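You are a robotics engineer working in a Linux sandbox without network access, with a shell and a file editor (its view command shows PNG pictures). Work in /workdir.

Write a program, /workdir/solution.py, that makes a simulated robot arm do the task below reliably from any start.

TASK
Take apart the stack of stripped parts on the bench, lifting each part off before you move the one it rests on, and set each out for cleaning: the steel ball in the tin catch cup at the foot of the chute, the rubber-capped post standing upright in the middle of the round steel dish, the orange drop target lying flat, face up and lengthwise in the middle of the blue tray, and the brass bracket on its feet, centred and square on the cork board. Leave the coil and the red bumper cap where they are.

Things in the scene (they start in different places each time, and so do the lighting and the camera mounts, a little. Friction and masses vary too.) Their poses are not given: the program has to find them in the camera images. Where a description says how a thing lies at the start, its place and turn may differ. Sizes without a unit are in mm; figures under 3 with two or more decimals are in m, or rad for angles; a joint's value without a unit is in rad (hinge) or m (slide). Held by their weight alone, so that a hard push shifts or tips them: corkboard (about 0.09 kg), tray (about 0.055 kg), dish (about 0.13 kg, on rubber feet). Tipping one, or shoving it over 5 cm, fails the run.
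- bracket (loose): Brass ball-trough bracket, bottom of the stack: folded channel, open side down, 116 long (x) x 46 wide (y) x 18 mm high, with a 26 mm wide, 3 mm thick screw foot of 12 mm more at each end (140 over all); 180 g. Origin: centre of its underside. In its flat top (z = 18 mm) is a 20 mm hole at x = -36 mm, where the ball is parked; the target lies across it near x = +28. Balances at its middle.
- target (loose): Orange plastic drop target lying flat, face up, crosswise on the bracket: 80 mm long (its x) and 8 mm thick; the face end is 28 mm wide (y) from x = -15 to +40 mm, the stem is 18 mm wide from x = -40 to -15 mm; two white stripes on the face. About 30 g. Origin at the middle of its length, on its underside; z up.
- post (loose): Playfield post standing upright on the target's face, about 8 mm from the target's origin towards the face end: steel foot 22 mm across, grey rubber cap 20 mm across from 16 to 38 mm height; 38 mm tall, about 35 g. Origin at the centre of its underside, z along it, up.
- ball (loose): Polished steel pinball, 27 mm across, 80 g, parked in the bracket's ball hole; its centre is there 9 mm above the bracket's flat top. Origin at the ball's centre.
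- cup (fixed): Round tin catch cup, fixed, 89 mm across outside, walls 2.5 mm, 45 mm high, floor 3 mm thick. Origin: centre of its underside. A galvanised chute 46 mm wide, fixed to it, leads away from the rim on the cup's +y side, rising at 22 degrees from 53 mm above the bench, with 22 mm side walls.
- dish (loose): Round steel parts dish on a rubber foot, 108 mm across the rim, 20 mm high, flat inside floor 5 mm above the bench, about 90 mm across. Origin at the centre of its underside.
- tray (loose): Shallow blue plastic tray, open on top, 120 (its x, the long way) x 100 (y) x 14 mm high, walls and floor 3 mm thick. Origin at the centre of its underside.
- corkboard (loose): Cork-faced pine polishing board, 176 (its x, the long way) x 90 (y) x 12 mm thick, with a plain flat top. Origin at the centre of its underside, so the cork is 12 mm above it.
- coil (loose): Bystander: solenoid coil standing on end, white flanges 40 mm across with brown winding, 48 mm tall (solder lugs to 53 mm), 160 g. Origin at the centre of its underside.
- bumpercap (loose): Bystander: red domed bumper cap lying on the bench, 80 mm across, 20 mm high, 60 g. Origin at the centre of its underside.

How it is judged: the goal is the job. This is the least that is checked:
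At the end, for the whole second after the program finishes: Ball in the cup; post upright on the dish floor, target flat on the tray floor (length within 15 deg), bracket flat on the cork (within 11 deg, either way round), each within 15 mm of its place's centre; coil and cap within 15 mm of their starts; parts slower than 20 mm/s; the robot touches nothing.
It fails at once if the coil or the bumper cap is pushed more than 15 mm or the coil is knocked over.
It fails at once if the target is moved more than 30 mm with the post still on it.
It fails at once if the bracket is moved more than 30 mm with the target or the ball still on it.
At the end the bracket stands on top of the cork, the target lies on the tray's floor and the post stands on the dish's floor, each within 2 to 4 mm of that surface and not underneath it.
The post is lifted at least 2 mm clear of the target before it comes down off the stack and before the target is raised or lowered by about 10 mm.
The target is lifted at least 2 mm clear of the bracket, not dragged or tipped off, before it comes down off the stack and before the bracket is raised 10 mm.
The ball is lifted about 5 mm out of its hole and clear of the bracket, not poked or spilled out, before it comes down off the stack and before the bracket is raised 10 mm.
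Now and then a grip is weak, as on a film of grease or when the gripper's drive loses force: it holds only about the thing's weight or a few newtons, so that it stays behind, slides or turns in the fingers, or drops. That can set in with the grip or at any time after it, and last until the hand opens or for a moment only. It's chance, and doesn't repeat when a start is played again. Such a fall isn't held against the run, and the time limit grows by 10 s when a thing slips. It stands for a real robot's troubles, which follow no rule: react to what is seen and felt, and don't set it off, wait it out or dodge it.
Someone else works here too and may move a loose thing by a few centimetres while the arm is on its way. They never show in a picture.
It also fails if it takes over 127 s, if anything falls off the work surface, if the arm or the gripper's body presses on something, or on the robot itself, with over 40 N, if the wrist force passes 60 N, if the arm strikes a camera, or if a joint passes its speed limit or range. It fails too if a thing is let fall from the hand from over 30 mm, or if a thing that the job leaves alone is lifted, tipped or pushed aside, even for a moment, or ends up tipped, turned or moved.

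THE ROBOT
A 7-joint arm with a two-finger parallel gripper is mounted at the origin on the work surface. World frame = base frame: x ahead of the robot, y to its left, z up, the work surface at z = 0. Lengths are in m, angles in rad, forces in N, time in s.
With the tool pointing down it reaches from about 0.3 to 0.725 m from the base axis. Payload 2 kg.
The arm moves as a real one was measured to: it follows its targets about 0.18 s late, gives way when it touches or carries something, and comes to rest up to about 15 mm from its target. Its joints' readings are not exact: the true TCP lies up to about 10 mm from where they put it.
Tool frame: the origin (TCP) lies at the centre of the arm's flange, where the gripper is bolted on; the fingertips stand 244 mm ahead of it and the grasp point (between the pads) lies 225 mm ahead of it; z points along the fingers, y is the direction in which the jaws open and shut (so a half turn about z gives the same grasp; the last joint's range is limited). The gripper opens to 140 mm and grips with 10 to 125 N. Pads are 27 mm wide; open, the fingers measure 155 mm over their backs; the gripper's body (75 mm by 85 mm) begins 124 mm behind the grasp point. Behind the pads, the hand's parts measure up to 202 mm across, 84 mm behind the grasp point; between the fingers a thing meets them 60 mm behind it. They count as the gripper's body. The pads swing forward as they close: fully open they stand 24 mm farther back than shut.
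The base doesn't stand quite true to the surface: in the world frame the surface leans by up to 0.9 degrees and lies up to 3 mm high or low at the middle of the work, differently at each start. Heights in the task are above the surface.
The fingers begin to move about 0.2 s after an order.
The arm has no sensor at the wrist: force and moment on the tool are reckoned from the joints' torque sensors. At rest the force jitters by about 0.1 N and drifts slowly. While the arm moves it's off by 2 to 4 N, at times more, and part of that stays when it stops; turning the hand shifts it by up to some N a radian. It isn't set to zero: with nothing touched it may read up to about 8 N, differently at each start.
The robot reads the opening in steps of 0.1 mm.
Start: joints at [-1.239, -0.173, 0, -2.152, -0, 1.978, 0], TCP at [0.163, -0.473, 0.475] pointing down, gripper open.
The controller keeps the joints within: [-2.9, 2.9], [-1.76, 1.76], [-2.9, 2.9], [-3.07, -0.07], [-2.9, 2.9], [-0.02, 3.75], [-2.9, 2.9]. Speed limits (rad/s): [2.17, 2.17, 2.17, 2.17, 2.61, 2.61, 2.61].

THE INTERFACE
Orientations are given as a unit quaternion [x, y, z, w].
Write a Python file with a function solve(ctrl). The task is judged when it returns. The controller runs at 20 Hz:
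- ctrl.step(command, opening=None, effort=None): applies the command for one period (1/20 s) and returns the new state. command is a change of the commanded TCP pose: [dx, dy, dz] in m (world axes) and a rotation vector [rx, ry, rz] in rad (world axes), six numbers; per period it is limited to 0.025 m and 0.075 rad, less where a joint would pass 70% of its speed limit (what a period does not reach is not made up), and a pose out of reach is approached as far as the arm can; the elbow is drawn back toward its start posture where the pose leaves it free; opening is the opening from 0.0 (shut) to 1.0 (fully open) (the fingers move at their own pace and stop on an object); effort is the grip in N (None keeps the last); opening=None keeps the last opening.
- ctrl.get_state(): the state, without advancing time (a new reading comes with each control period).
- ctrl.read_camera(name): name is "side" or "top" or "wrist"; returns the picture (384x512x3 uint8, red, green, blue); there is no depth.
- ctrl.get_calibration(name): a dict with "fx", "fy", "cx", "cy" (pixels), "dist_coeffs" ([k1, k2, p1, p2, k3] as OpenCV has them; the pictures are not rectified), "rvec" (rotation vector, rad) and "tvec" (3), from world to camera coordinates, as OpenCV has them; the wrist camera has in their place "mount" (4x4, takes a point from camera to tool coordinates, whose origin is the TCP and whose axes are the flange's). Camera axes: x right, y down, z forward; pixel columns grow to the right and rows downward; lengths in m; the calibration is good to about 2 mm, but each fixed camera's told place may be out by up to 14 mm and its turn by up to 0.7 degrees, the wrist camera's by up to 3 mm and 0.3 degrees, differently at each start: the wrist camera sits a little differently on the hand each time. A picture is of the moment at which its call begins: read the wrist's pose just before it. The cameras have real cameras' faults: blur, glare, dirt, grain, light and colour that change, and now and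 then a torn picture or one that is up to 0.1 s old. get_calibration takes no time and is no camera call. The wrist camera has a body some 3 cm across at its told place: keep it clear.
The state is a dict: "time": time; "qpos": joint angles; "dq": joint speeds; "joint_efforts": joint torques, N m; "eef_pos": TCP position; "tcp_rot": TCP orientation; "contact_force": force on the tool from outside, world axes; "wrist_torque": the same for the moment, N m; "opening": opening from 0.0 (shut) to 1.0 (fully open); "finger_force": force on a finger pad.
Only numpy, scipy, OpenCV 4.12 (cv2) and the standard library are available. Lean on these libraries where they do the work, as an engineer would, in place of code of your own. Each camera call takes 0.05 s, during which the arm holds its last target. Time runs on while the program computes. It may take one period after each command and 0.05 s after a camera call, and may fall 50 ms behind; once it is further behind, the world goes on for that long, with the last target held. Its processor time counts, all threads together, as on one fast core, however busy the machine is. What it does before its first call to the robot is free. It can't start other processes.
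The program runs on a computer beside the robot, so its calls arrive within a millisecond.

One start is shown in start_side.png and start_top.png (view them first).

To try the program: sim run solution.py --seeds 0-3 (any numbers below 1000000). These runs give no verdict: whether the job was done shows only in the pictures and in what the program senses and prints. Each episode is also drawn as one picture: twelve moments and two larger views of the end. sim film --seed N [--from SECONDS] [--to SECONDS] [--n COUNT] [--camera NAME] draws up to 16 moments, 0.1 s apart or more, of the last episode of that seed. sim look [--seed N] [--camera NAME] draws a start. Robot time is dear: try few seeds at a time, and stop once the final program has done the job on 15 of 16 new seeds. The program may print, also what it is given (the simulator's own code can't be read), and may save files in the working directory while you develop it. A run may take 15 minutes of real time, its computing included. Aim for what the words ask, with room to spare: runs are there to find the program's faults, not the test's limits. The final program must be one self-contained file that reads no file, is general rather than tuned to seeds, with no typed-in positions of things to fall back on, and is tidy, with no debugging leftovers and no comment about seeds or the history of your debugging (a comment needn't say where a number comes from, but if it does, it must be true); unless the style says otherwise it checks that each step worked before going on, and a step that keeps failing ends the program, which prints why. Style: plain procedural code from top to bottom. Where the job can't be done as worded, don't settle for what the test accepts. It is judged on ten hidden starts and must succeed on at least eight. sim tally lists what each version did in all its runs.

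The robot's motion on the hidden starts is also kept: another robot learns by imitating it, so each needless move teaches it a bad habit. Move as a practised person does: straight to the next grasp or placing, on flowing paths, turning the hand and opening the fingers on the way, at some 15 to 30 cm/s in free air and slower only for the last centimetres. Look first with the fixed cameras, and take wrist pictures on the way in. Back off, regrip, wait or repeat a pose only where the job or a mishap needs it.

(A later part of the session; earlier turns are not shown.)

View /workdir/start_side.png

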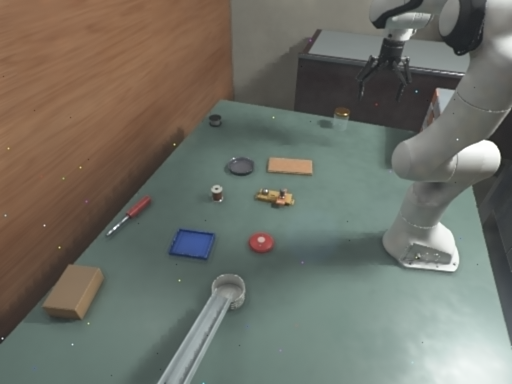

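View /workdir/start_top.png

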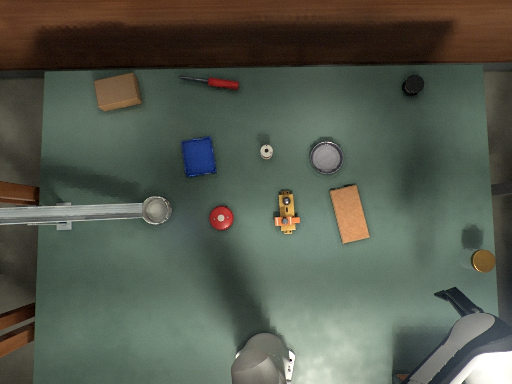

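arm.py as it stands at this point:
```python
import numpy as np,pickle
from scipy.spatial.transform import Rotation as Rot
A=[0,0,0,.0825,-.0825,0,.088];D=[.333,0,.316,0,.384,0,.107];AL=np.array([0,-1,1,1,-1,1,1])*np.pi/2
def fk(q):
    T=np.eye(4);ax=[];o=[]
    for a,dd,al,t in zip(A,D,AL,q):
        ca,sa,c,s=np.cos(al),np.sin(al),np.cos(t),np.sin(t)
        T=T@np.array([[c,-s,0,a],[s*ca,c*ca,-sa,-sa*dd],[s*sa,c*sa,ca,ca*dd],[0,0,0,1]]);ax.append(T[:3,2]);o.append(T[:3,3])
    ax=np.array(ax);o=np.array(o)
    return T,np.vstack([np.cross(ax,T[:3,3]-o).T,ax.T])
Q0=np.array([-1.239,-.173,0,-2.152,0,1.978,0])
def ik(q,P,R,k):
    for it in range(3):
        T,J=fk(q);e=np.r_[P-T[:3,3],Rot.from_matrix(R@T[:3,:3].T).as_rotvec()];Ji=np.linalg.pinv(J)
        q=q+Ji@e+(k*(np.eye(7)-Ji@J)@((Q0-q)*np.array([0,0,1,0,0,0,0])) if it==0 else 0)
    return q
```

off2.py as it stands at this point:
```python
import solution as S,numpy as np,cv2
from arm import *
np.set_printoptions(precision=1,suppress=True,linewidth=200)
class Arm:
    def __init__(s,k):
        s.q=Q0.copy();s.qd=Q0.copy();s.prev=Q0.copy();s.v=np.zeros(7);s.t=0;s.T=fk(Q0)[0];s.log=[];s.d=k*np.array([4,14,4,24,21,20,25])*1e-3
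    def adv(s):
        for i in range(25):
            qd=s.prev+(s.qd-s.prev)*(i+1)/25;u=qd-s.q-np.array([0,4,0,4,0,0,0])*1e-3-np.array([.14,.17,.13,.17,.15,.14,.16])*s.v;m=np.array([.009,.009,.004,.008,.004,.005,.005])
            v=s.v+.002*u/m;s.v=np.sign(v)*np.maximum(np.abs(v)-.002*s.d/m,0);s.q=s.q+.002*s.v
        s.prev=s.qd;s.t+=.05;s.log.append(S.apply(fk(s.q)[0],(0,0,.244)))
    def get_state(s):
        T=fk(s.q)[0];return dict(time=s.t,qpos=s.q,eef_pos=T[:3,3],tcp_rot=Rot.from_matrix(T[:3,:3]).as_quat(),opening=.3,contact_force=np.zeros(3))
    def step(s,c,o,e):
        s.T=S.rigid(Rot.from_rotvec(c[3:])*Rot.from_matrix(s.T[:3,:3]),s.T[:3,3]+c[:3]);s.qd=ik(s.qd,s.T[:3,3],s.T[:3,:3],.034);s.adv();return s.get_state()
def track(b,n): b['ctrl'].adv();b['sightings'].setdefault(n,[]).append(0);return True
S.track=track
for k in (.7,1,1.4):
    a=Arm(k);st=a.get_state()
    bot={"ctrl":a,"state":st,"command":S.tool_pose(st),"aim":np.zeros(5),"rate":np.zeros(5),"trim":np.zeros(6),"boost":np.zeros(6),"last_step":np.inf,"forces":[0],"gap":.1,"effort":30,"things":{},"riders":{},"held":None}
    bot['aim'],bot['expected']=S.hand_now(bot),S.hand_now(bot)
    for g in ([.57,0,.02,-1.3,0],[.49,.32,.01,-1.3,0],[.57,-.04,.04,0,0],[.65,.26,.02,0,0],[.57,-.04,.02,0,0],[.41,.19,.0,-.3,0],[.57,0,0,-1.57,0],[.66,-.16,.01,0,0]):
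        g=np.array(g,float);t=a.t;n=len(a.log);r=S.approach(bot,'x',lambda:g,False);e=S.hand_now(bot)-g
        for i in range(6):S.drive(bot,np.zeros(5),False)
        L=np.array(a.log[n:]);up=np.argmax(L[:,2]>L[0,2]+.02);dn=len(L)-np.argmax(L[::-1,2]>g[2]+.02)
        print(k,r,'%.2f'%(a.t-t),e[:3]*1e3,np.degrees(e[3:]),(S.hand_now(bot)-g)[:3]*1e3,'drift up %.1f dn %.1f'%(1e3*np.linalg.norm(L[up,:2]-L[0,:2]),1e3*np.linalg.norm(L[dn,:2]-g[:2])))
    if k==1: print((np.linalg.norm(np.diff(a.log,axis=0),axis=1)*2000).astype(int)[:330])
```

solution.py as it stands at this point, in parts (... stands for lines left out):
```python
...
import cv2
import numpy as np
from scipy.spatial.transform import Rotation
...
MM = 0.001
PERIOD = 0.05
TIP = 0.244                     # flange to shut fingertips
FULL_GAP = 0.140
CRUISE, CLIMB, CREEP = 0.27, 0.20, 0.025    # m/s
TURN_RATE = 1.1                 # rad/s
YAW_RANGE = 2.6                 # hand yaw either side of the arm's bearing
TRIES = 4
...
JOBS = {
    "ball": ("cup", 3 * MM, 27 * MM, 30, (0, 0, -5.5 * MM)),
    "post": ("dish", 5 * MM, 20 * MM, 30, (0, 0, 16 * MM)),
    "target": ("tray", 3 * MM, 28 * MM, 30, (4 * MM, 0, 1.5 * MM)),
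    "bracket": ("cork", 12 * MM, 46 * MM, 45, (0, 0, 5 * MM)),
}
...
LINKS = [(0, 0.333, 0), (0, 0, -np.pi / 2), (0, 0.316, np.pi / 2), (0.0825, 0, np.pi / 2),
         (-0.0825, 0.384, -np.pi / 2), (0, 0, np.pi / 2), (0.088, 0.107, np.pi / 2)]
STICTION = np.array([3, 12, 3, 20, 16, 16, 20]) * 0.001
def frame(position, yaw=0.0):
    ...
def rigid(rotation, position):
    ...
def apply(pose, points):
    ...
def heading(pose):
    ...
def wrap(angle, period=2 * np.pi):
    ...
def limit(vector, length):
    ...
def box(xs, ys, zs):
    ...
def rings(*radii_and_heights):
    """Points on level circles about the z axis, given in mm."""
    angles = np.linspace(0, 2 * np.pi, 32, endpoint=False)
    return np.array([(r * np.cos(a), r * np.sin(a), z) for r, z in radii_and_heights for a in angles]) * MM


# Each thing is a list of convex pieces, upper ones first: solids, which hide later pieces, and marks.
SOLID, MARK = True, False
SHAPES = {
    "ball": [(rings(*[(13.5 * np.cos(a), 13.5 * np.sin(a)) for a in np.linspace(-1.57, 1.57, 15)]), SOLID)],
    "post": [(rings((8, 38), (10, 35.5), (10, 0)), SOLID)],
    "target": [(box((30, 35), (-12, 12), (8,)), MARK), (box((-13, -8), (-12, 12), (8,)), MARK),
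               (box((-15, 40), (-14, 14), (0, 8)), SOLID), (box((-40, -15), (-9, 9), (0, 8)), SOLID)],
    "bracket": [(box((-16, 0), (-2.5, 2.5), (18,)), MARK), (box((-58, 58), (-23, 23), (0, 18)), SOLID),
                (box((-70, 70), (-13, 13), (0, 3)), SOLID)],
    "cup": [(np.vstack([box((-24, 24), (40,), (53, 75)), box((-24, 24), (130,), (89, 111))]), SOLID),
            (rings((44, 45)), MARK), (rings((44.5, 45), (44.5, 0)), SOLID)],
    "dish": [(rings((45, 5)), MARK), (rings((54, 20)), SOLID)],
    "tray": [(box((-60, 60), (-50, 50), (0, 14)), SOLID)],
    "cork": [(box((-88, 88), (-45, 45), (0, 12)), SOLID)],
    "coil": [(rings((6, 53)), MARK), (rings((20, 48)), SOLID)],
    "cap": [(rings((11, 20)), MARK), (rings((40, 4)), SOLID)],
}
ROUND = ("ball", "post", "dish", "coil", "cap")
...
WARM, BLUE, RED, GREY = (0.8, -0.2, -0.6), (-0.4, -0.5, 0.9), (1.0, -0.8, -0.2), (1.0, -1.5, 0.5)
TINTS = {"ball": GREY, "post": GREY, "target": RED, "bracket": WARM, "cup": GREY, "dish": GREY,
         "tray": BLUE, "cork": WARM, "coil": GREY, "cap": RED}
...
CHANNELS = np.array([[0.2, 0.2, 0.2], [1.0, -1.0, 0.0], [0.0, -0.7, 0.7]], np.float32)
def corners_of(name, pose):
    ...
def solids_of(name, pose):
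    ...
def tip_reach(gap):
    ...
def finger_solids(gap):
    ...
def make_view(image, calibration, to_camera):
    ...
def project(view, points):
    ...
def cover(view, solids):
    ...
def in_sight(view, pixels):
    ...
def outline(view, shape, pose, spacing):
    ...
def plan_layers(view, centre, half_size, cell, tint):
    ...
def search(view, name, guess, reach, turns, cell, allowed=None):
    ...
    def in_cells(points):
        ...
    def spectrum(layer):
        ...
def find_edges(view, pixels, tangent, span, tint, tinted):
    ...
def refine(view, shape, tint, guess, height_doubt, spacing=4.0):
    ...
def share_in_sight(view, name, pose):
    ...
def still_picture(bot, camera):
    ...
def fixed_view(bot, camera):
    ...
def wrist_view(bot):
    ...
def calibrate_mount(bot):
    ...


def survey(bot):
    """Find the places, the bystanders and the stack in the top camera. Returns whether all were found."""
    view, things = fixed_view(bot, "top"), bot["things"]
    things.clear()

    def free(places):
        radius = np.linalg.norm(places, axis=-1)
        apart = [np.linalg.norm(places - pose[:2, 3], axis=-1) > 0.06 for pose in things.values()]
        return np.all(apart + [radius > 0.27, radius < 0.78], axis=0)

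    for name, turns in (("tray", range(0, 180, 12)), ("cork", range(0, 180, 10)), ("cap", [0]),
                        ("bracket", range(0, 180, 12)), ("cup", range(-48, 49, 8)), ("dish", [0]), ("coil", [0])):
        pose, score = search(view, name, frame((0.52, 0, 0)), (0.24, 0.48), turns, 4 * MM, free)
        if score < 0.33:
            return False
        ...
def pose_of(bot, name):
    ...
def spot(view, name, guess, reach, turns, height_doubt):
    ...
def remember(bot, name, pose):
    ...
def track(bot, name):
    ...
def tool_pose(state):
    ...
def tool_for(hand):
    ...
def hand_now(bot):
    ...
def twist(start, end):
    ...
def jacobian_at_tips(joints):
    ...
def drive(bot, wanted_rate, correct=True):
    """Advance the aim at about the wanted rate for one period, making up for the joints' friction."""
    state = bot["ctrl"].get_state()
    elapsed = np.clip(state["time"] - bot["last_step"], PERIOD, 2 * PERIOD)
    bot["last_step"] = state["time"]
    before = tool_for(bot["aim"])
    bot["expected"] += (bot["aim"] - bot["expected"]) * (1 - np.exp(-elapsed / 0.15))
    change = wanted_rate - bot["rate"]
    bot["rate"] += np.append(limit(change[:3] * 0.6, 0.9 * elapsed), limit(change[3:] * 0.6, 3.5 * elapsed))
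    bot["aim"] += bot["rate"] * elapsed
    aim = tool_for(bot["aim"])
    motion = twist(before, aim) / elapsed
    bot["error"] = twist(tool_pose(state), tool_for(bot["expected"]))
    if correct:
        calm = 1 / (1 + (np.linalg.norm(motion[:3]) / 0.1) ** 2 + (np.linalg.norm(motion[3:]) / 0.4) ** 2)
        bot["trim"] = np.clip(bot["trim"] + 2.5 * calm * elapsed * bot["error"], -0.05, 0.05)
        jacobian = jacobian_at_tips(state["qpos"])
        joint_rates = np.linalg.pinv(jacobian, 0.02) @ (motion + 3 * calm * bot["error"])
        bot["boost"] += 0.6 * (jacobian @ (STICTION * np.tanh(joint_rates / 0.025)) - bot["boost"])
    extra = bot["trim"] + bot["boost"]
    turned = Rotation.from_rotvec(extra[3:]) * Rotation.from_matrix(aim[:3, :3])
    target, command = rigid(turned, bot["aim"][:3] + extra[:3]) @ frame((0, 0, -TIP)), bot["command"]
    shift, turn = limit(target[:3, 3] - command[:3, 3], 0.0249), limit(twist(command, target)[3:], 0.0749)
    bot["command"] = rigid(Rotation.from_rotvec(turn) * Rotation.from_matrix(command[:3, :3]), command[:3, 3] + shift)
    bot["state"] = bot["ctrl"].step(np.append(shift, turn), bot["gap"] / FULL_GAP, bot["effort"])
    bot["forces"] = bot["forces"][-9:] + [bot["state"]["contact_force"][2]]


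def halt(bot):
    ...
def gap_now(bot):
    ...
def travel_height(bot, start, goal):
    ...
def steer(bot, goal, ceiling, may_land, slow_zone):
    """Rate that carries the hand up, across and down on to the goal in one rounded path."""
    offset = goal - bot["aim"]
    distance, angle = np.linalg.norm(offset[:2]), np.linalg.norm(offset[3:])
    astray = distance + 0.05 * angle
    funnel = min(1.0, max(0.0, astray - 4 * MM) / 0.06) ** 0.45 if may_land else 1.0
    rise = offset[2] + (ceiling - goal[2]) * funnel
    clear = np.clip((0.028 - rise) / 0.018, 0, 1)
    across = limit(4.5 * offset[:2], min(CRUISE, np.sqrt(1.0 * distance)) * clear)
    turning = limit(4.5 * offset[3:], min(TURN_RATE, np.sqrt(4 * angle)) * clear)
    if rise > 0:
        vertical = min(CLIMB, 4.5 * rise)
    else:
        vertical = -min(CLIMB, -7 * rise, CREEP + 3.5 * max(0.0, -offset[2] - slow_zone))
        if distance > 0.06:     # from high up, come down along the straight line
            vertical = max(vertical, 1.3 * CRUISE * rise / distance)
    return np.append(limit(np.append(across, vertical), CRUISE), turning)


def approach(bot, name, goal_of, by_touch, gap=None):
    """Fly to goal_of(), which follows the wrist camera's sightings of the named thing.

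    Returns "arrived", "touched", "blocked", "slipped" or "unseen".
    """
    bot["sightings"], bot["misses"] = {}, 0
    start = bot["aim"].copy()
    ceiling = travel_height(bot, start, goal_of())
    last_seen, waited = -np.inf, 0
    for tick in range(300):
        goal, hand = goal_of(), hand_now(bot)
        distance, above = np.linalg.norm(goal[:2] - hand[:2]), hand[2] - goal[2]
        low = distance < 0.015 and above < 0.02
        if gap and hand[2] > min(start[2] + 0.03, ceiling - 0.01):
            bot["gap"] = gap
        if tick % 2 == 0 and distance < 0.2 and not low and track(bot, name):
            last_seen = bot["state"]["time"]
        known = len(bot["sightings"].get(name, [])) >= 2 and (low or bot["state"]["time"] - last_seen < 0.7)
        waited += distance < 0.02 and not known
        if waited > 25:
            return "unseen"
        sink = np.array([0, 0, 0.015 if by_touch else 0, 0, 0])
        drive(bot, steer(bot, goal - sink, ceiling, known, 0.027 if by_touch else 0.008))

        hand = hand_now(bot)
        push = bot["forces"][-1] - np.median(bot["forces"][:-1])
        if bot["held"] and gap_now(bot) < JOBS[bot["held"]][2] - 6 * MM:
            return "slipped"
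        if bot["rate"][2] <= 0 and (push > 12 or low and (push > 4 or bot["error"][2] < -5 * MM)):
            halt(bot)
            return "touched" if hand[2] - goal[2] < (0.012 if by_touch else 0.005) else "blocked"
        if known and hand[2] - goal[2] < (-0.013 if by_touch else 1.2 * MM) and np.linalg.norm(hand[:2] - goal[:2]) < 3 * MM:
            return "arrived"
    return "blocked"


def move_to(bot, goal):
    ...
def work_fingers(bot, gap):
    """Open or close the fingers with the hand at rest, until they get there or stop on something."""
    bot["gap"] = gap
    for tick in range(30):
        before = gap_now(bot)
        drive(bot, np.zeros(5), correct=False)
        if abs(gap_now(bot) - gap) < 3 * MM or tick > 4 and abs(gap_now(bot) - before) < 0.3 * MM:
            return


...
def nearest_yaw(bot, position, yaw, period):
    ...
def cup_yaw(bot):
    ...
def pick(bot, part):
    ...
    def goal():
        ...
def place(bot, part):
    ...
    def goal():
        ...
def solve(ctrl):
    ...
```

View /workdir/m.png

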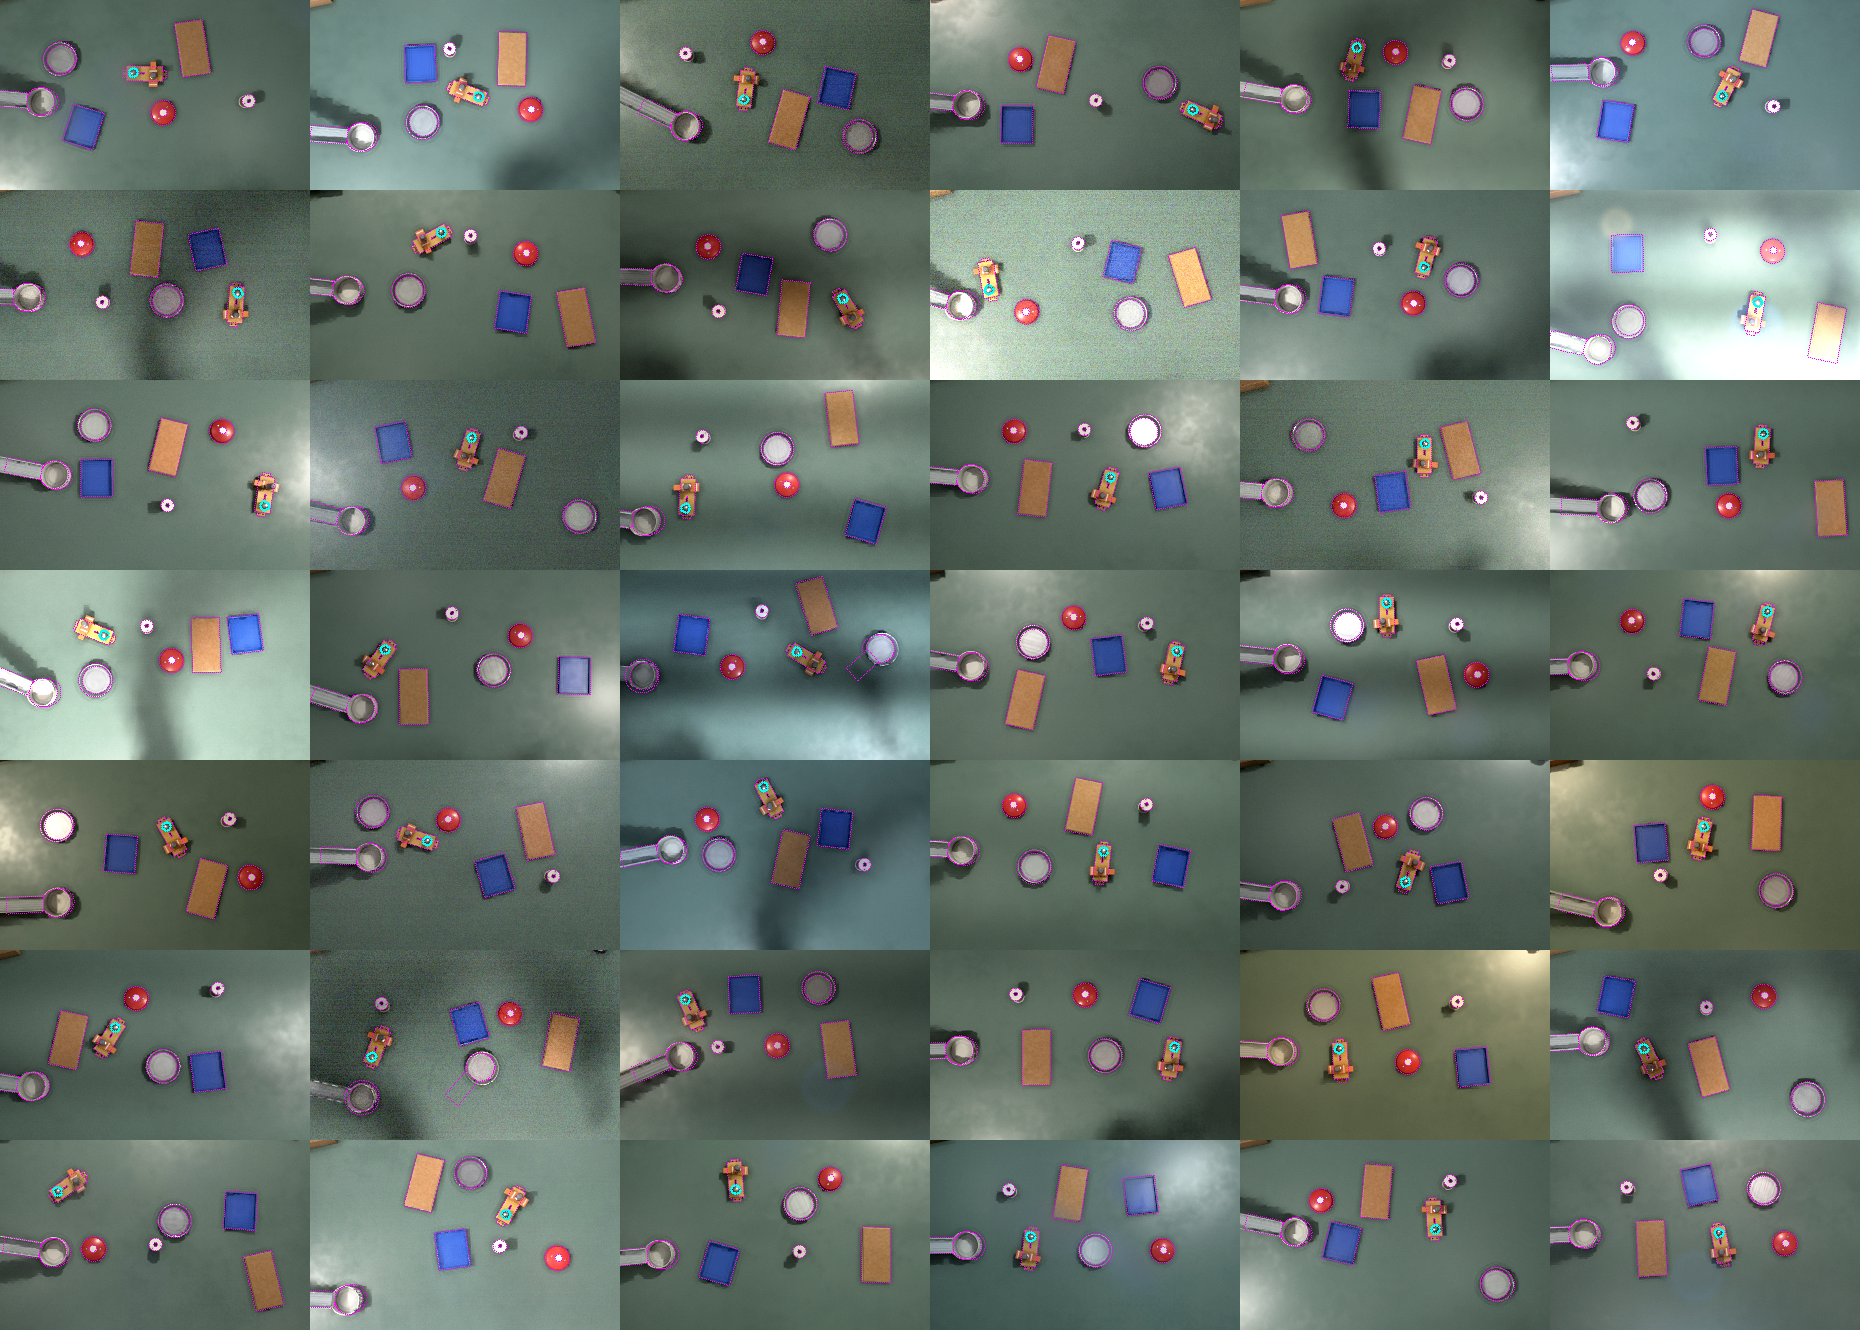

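```bash
cd /workdir; cat > an3.py <<'E'
from arm import *
import sys
from scipy.optimize import least_squares
np.set_printoptions(precision=3,suppress=True,linewidth=200)
if len(sys.argv)>1:
    D=pickle.load(open(sys.argv[1],'rb'));T=fk(D['pics'][0][1]['qpos'])[0];P=T[:3,3].copy();R=Rot.from_matrix(T[:3,:3]);L=[]
    for s in D['steps']: P=P+s[7][:3];R=Rot.from_rotvec(s[7][3:])*R;L.append((P,R.as_quat(),s[0]))
else: L=pickle.load(open('d/p1.pkl','rb'))['log'][:-3]
q=np.array([l[2]['qpos'] for l in L]);t=np.array([l[2]['time'] for l in L])
def qds(k):
    x=Q0.copy();qd=[]
    for P,Q,s in L: x=ik(x,P,Rot.from_quat(Q).as_matrix(),k);qd.append(x)
    return np.array(qd)
qd=qds(.034);h=.005;tt=np.arange(t[0]-.05,t[-1]+h,h)
tk=np.c_[t-.05+1e-6,t].ravel();qk=np.stack([np.vstack([Q0,qd[:-1]]),qd],1).reshape(-1,7)
def sim(p):
    T,m,d,b,dl=p.reshape(5,7);U=np.array([np.interp(tt-dl[j],tk,qk[:,j]) for j in range(7)]).T
    x=q[0].copy();v=np.zeros(7);o=[]
    for u in U:
        w=v+h*(u-x-b)/m;v=np.sign(w)*np.maximum(np.abs(w)-h*d/m,0)/(1+h*T/m);x=x+h*v;o.append(x)
    o=np.array(o);return np.array([np.interp(t,tt,o[:,j]) for j in range(7)]).T-q
p0=np.repeat([.16,.008,.015,0,0.],7)
r=least_squares(lambda p:sim(p).ravel(),p0,x_scale=np.repeat([.02,.002,.003,.003,.01],7),bounds=(np.repeat([.02,.0005,0,-.05,-.05],7),np.repeat([.5,.05,.06,.05,.1],7)),max_nfev=14,diff_step=None,jac_sparsity=np.tile(np.eye(7),(len(t),5)),loss='soft_l1',f_scale=.003)
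print(r.x.reshape(5,7)*1e3,sim(r.x).std(0)*1e3)
E
python3 an3.py
```

```text
[[146.962 238.761 147.237 254.008 166.393 162.671 187.157]
 [ 17.722  13.773   4.581   8.854  10.109  17.91   11.276]
 [  7.486  15.8     4.934  22.045  22.762  23.159  29.116]
 [ -9.238 -11.265   7.952  -1.332  -5.121   1.176  -3.628]
 [ 12.037  30.398 -19.582  25.884  -2.046  22.862   1.479]] [5.193 9.985 5.456 8.969 3.581 9.08  4.42 ]
```

```bash
cd /workdir; python3 - <<'E'
s=open('solution.py').read()
s=s.replace('elapsed / 0.15','elapsed / G[0]').replace('2.5 * calm * elapsed','G[1] * calm * elapsed').replace('3 * calm * bot["error"]','G[2] * bot["error"]').replace('bot["boost"] += 0.6 * (jacobian @ (STICTION * np.tanh(joint_rates / 0.025))','bot["boost"] += G[3] * (G[6] * bot["error"] + jacobian @ (G[7] * STICTION * np.tanh(joint_rates / G[4]))').replace('motion[:3]) / 0.1)','motion[:3]) / G[5])')
s=s.replace('TRIES = 4\n','TRIES = 4\nG = [.17,1.5,2,.8,.025,.1,.8,1.1]\n')
s=s.replace('(low and','(low and').replace(' or bot["error"][2] < -5 * MM','')
s=s.replace('''    astray = distance + 0.05 * angle
''','''    astray = distance + 0.05 * angle
''').replace('''        if distance > 0.06:''','''        if offset[2] > -0.035:  # wait for the arm to line up before the last stretch
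            vertical *= np.clip(2 - np.linalg.norm(bot["error"][:2]) / (4 * MM), 0.15, 1)
        if distance > 0.06:''').replace('0.027 if by_touch else 0.008))','0.027 if by_touch else 0.004))').replace('np.array([0, 0, 0.015 if by_touch else 0, 0, 0])','np.array([0, 0, 0.015 if by_touch else 1 * MM, 0, 0])').replace('else 1.2 * MM)','else 1.5 * MM)')
s=s.replace('box((-24, 24), (130,), (89, 111))','box((-24, 24), (180,), (110, 132))')
open('solution.py','w').write(s)
s=open('off2.py').read()
s=s[:s.index('for k in (.7')].replace('np.array([.14,.17,.13,.17,.15,.14,.16])','np.array([.15,.2,.14,.21,.16,.16,.17])').replace('[.009,.009,.004,.008,.004,.005,.005]','[.014,.013,.005,.009,.007,.01,.008]').replace('[4,14,4,24,21,20,25]','[5,15,5,23,22,21,27]').replace('range(25)','range(10)').replace('/25','/10').replace('.002*','.005*')
s+='''
def ev(G,ks=(.8,1.2),pr=False):
  S.G[:]=G;cost=0
  for k in ks:
    a=Arm(k);st=a.get_state()
    bot={"ctrl":a,"state":st,"command":S.tool_pose(st),"aim":np.zeros(5),"rate":np.zeros(5),"trim":np.zeros(6),"boost":np.zeros(6),"error":np.zeros(6),"last_step":np.inf,"forces":[0],"gap":.1,"effort":30,"things":{},"riders":{},"held":None}
    bot['aim'],bot['expected']=S.hand_now(bot),S.hand_now(bot)
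    for g in ([.57,0,.02,-1.3,0],[.49,.32,.01,-1.3,0],[.57,-.04,.04,0,0],[.65,.26,.02,0,0],[.57,-.04,.02,0,0],[.41,.19,.0,-.3,0],[.57,0,0,-1.57,0],[.66,-.16,.01,0,0]):
        g=np.array(g,float);t=a.t;n=len(a.log);r=S.approach(bot,'x',lambda:g,False);e=S.hand_now(bot)-g;S.halt(bot)
        for i in range(6):S.drive(bot,np.zeros(5),False)
        L=np.array(a.log[n:]);up=np.argmax(L[:,2]>L[0,2]+.02);dn=len(L)-np.argmax(L[::-1,2]>g[2]+.02);f=S.hand_now(bot)-g
        du,dd=1e3*np.linalg.norm(L[up,:2]-L[0,:2]),1e3*np.linalg.norm(L[dn,:2]-g[:2]);jerk=np.abs(np.diff(L,3,axis=0)).sum()*1e3
        cost+=3*(a.t-t)+np.linalg.norm(f[:3])*1.5e3+.3*du+.5*dd+.08*jerk+2*np.degrees(np.abs(f[3:]).sum())
        if pr:print(k,r,'%.2f'%(a.t-t),e[:3]*1e3,np.degrees(e[3:]),f[:3]*1e3,'drift up %.1f dn %.1f jerk %.0f'%(du,dd,jerk))
  return cost/8/len(ks)
if __name__=='__main__':
  from multiprocessing import Pool
  mu=np.log(S.G);sg=np.array([.12]+[.45]*6+[.15]);rng=np.random.default_rng(0)
  with Pool(4) as p:
    for it in range(9):
        X=mu+sg*rng.standard_normal((32,8));X[:,3]=np.minimum(X[:,3],0);c=np.array(p.map(ev,np.exp(X)));el=X[np.argsort(c)[:7]];mu=el.mean(0);sg=.6*sg+.45*el.std(0);print(c.min(),np.median(c),np.round(np.exp(mu),3).tolist(),flush=True)
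  ev(np.exp(mu),(.7,1,1.3),True)
'''
open('off2.py','w').write(s)
E
time OMP_NUM_THREADS=1 python3 off2.py
```

```text
22.2085691801679 24.575925697138945 [0.158, 2.334, 2.013, 0.819, 0.02, 0.088, 0.957, 1.216]
20.52070286664823 22.645783215394857 [0.152, 3.269, 1.917, 0.779, 0.013, 0.082, 0.767, 1.245]
20.34297933037415 21.99503535240233 [0.141, 3.124, 1.909, 0.773, 0.015, 0.072, 0.923, 1.27]
20.023777702634508 21.51009142228901 [0.136, 2.987, 1.717, 0.82, 0.011, 0.047, 0.875, 1.359]
19.757147586641153 20.862074312839162 [0.135, 2.569, 1.916, 0.884, 0.01, 0.039, 0.848, 1.476]
19.698317720725136 20.935838104041437 [0.134, 2.635, 2.658, 0.872, 0.01, 0.034, 0.773, 1.409]
19.887895490326535 20.551839178269248 [0.129, 2.62, 2.723, 0.82, 0.013, 0.029, 0.881, 1.376]
19.399090518146355 20.39586345258198 [0.124, 2.395, 3.818, 0.869, 0.013, 0.025, 0.805, 1.418]
18.401545240534936 19.95478687261987 [0.121, 2.069, 4.535, 0.822, 0.012, 0.02, 0.714, 1.465]
0.7 arrived 3.45 [0.2 0.1 0.6] [-0. -0.] [-0.9 -1.2 -1. ] drift up 0.0 dn 1.5 jerk 63
0.7 arrived 2.55 [ 1.5 -0.7  1. ] [-0.1 -0. ] [-0.3  0.2 -0.7] drift up 3.0 dn 3.6 jerk 56
0.7 arrived 2.80 [0.1 0.6 1. ] [0.2 0. ] [ 0.7 -2.3  0.4] drift up 2.1 dn 3.5 jerk 65
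0.7 arrived 2.70 [-0.   1.2  1.3] [ 0.1 -0.1] [ 1.5 -3.5  0.5] drift up 2.6 dn 5.2 jerk 68
0.7 arrived 2.50 [0.3 0.5 0.6] [ 0.1 -0. ] [-0.7 -2.9  0.1] drift up 4.2 dn 1.5 jerk 56
0.7 arrived 2.45 [-0.9 -0.1  0.3] [-0.2  0.1] [-3.4  1.6 -1. ] drift up 3.5 dn 0.9 jerk 62
0.7 arrived 2.30 [-0.4  2.2  0.7] [-0.1  0. ] [ 0.  -1.3  0.2] drift up 5.3 dn 2.1 jerk 67
0.7 arrived 2.55 [-0.4 -2.9  1.1] [ 1.3 -0. ] [ 1.3  1.7 -0.1] drift up 1.9 dn 0.4 jerk 64
1 arrived 3.45 [0.6 0.2 1.4] [-0.1 -0. ] [-0.6 -2.3 -1.1] drift up 0.0 dn 0.7 jerk 63
1 arrived 2.60 [0.9 0.1 1.2] [-0.2  0. ] [ 0.1 -0.2 -0.4] drift up 3.6 dn 2.1 jerk 61
1 arrived 2.90 [0.6 0.2 1.2] [ 0.  -0.1] [ 0.5 -1.5  1.1] drift up 0.3 dn 2.4 jerk 63
1 arrived 2.75 [-0.   0.9  1.1] [0.1 0. ] [ 0.9 -1.8  0.9] drift up 1.1 dn 6.5 jerk 69
1 arrived 2.50 [0.2 0.2 0.8] [ 0. -0.] [0.  0.  0.5] drift up 2.6 dn 1.3 jerk 55
1 arrived 2.45 [-0.3  0.3  0.7] [-0.1  0.1] [-1.8  2.3 -0. ] drift up 5.4 dn 2.1 jerk 63
1 arrived 2.25 [-1.5  0.6  1.3] [-0.5 -0. ] [-1.6  0.1 -1.2] drift up 4.4 dn 2.6 jerk 62
1 arrived 2.65 [ 0.3 -2.4  0.8] [ 0.8 -0.1] [0.8 2.3 0.3] drift up 1.9 dn 1.4 jerk 68
1.3 arrived 3.60 [0.8 0.1 1.4] [ 0.  -0.1] [-0.2 -2.6 -0.4] drift up 0.0 dn 2.2 jerk 63
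1.3 arrived 2.95 [ 1.5 -0.2  1.4] [-0.1 -0.2] [ 2.3 -3.2  0.1] drift up 6.2 dn 4.1 jerk 60
1.3 arrived 3.15 [ 1.1 -0.8  1.4] [-0.1 -0.1] [1.2 0.5 1.4] drift up 4.7 dn 5.5 jerk 63
1.3 arrived 2.80 [0.9 0.6 1.2] [ 0. -0.] [-0.3  0.2 -0.1] drift up 3.5 dn 8.4 jerk 70
1.3 arrived 2.50 [ 0.8 -0.3  0.9] [ 0. -0.] [ 0.7 -0.3  0.8] drift up 4.5 dn 3.2 jerk 57
1.3 arrived 2.45 [0.9 0.6 1.3] [-0.  0.] [-0.7  2.4  0.5] drift up 6.0 dn 4.3 jerk 62
1.3 arrived 2.35 [1.6 0.5 1.4] [-0.1 -0. ] [ 1.1 -0.6  0.9] drift up 7.6 dn 3.3 jerk 61
1.3 arrived 2.60 [ 0.2 -2.4  1.2] [ 0.9 -0. ] [0.6 0.3 0.5] drift up 3.8 dn 2.1 jerk 68

real	7m29.514s
user	28m31.288s
sys	0m0.319s
```

```bash
cd /workdir; python3 - <<'E'
s=open('solution.py').read()
s=s.replace('G = [.17,1.5,2,.8,.025,.1,.8,1.1]','G = [.135,2.3,3,.85,.015,.035,.8,1.25]').replace(', correct=False)',')')
s=s.replace('''    def free(places):
        radius = np.linalg.norm(places, axis=-1)
        apart = [np.linalg.norm(places - pose[:2, 3], axis=-1) > 0.06 for pose in things.values()]
        return np.all(apart + [radius > 0.27, radius < 0.78], axis=0)
''','''    def free(places):
        radius = np.linalg.norm(places, axis=-1)
        apart = [np.linalg.norm(places - pose[:2, 3], axis=-1) > 0.06 for pose in things.values()]
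        return np.all(apart + [radius > 0.27, radius < 0.78], axis=0)
''')
open('solution.py','w').write(s)
E
cat > show.py <<'E'
import sys,pickle,cv2,numpy as np,solution as S
D=pickle.load(open(sys.argv[1],'rb'));np.set_printoptions(precision=1,suppress=True,linewidth=200)
t0,t1=(float(x) for x in sys.argv[2:4]) if len(sys.argv)>3 else (0,999);ims={}
for s in D['spots']:
    n,st,im=D['pics'][s['pic']]
    if not t0<=st['time']<=t1 or 'score' not in s: continue
    tip=S.apply(S.tool_pose(st),(0,0,.244));p=s['fit']
    print('%.2f %-8s'%(st['time'],s['name']),'tip',tip*1e3,'fit',p[:3,3]*1e3,'%.1f'%np.degrees(S.heading(p)),'sc %.2f m %.2f %dms'%(s['score'],s['matched'],s['dt']*1e3),'' if s['pose'] is not None else 'REJ')
    v=S.make_view(im,D['cal'][n],s['to_camera']);v['hidden']=np.unpackbits(s['hidden']).reshape(384,512)
    o=ims.setdefault(s['pic'],im[...,::-1].copy());u=S.project(v,S.outline(v,S.SHAPES[s['name']],p,5)[0])
    for x in u[S.in_sight(v,u)]: cv2.circle(o,tuple(np.round(x).astype(int)),1,(255,0,255) if s['pose'] is not None else (0,0,0),-1)
    cv2.putText(o,'%.2f'%st['time'],(5,20),0,.7,(0,0,255),2)
L=list(ims.values());L=[L[int(i)] for i in np.linspace(0,len(L)-1,min(16,len(L)))];L+=[L[0]*0]*(-len(L)%4)
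cv2.imwrite('m.png',np.vstack([np.hstack(L[i:i+4]) for i in range(0,len(L),4)]))
E
time sim run dev.py --seeds 0
```

```text
seed 0: ran (9.04 s, 0.19 s of it while the program computed)
  peaks (forces smoothed over 0.04 s; joint_speed as a share of its limit): {'wrist_N': 19.7, 'joint_speed': 0.29}
  printed:
    mount [ 1.6 -1.  -1.3] 1.0
      3.54 ball     touched  err mm [-9.9 -2.8 -9.7] yaw -0.2 tilt 1.0 n=6 goal [ 0.578  0.028  0.033 -1.348  0.   ]
      3.94    grip 24.1 mm 34.0 N
      6.94 cup      blocked  err mm [14.5  2.6 22.1] yaw -0.6 tilt 0.5 n=7 goal [ 0.487  0.32   0.006 -1.348  0.   ]
    ball blocked
    /workdir/d/r4.pkl t=7.7
seed 0 drawn, picture: /workdir/pics/film_4_0.png
1 run

real	0m54.303s
user	0m0.068s
sys	0m0.023s
```

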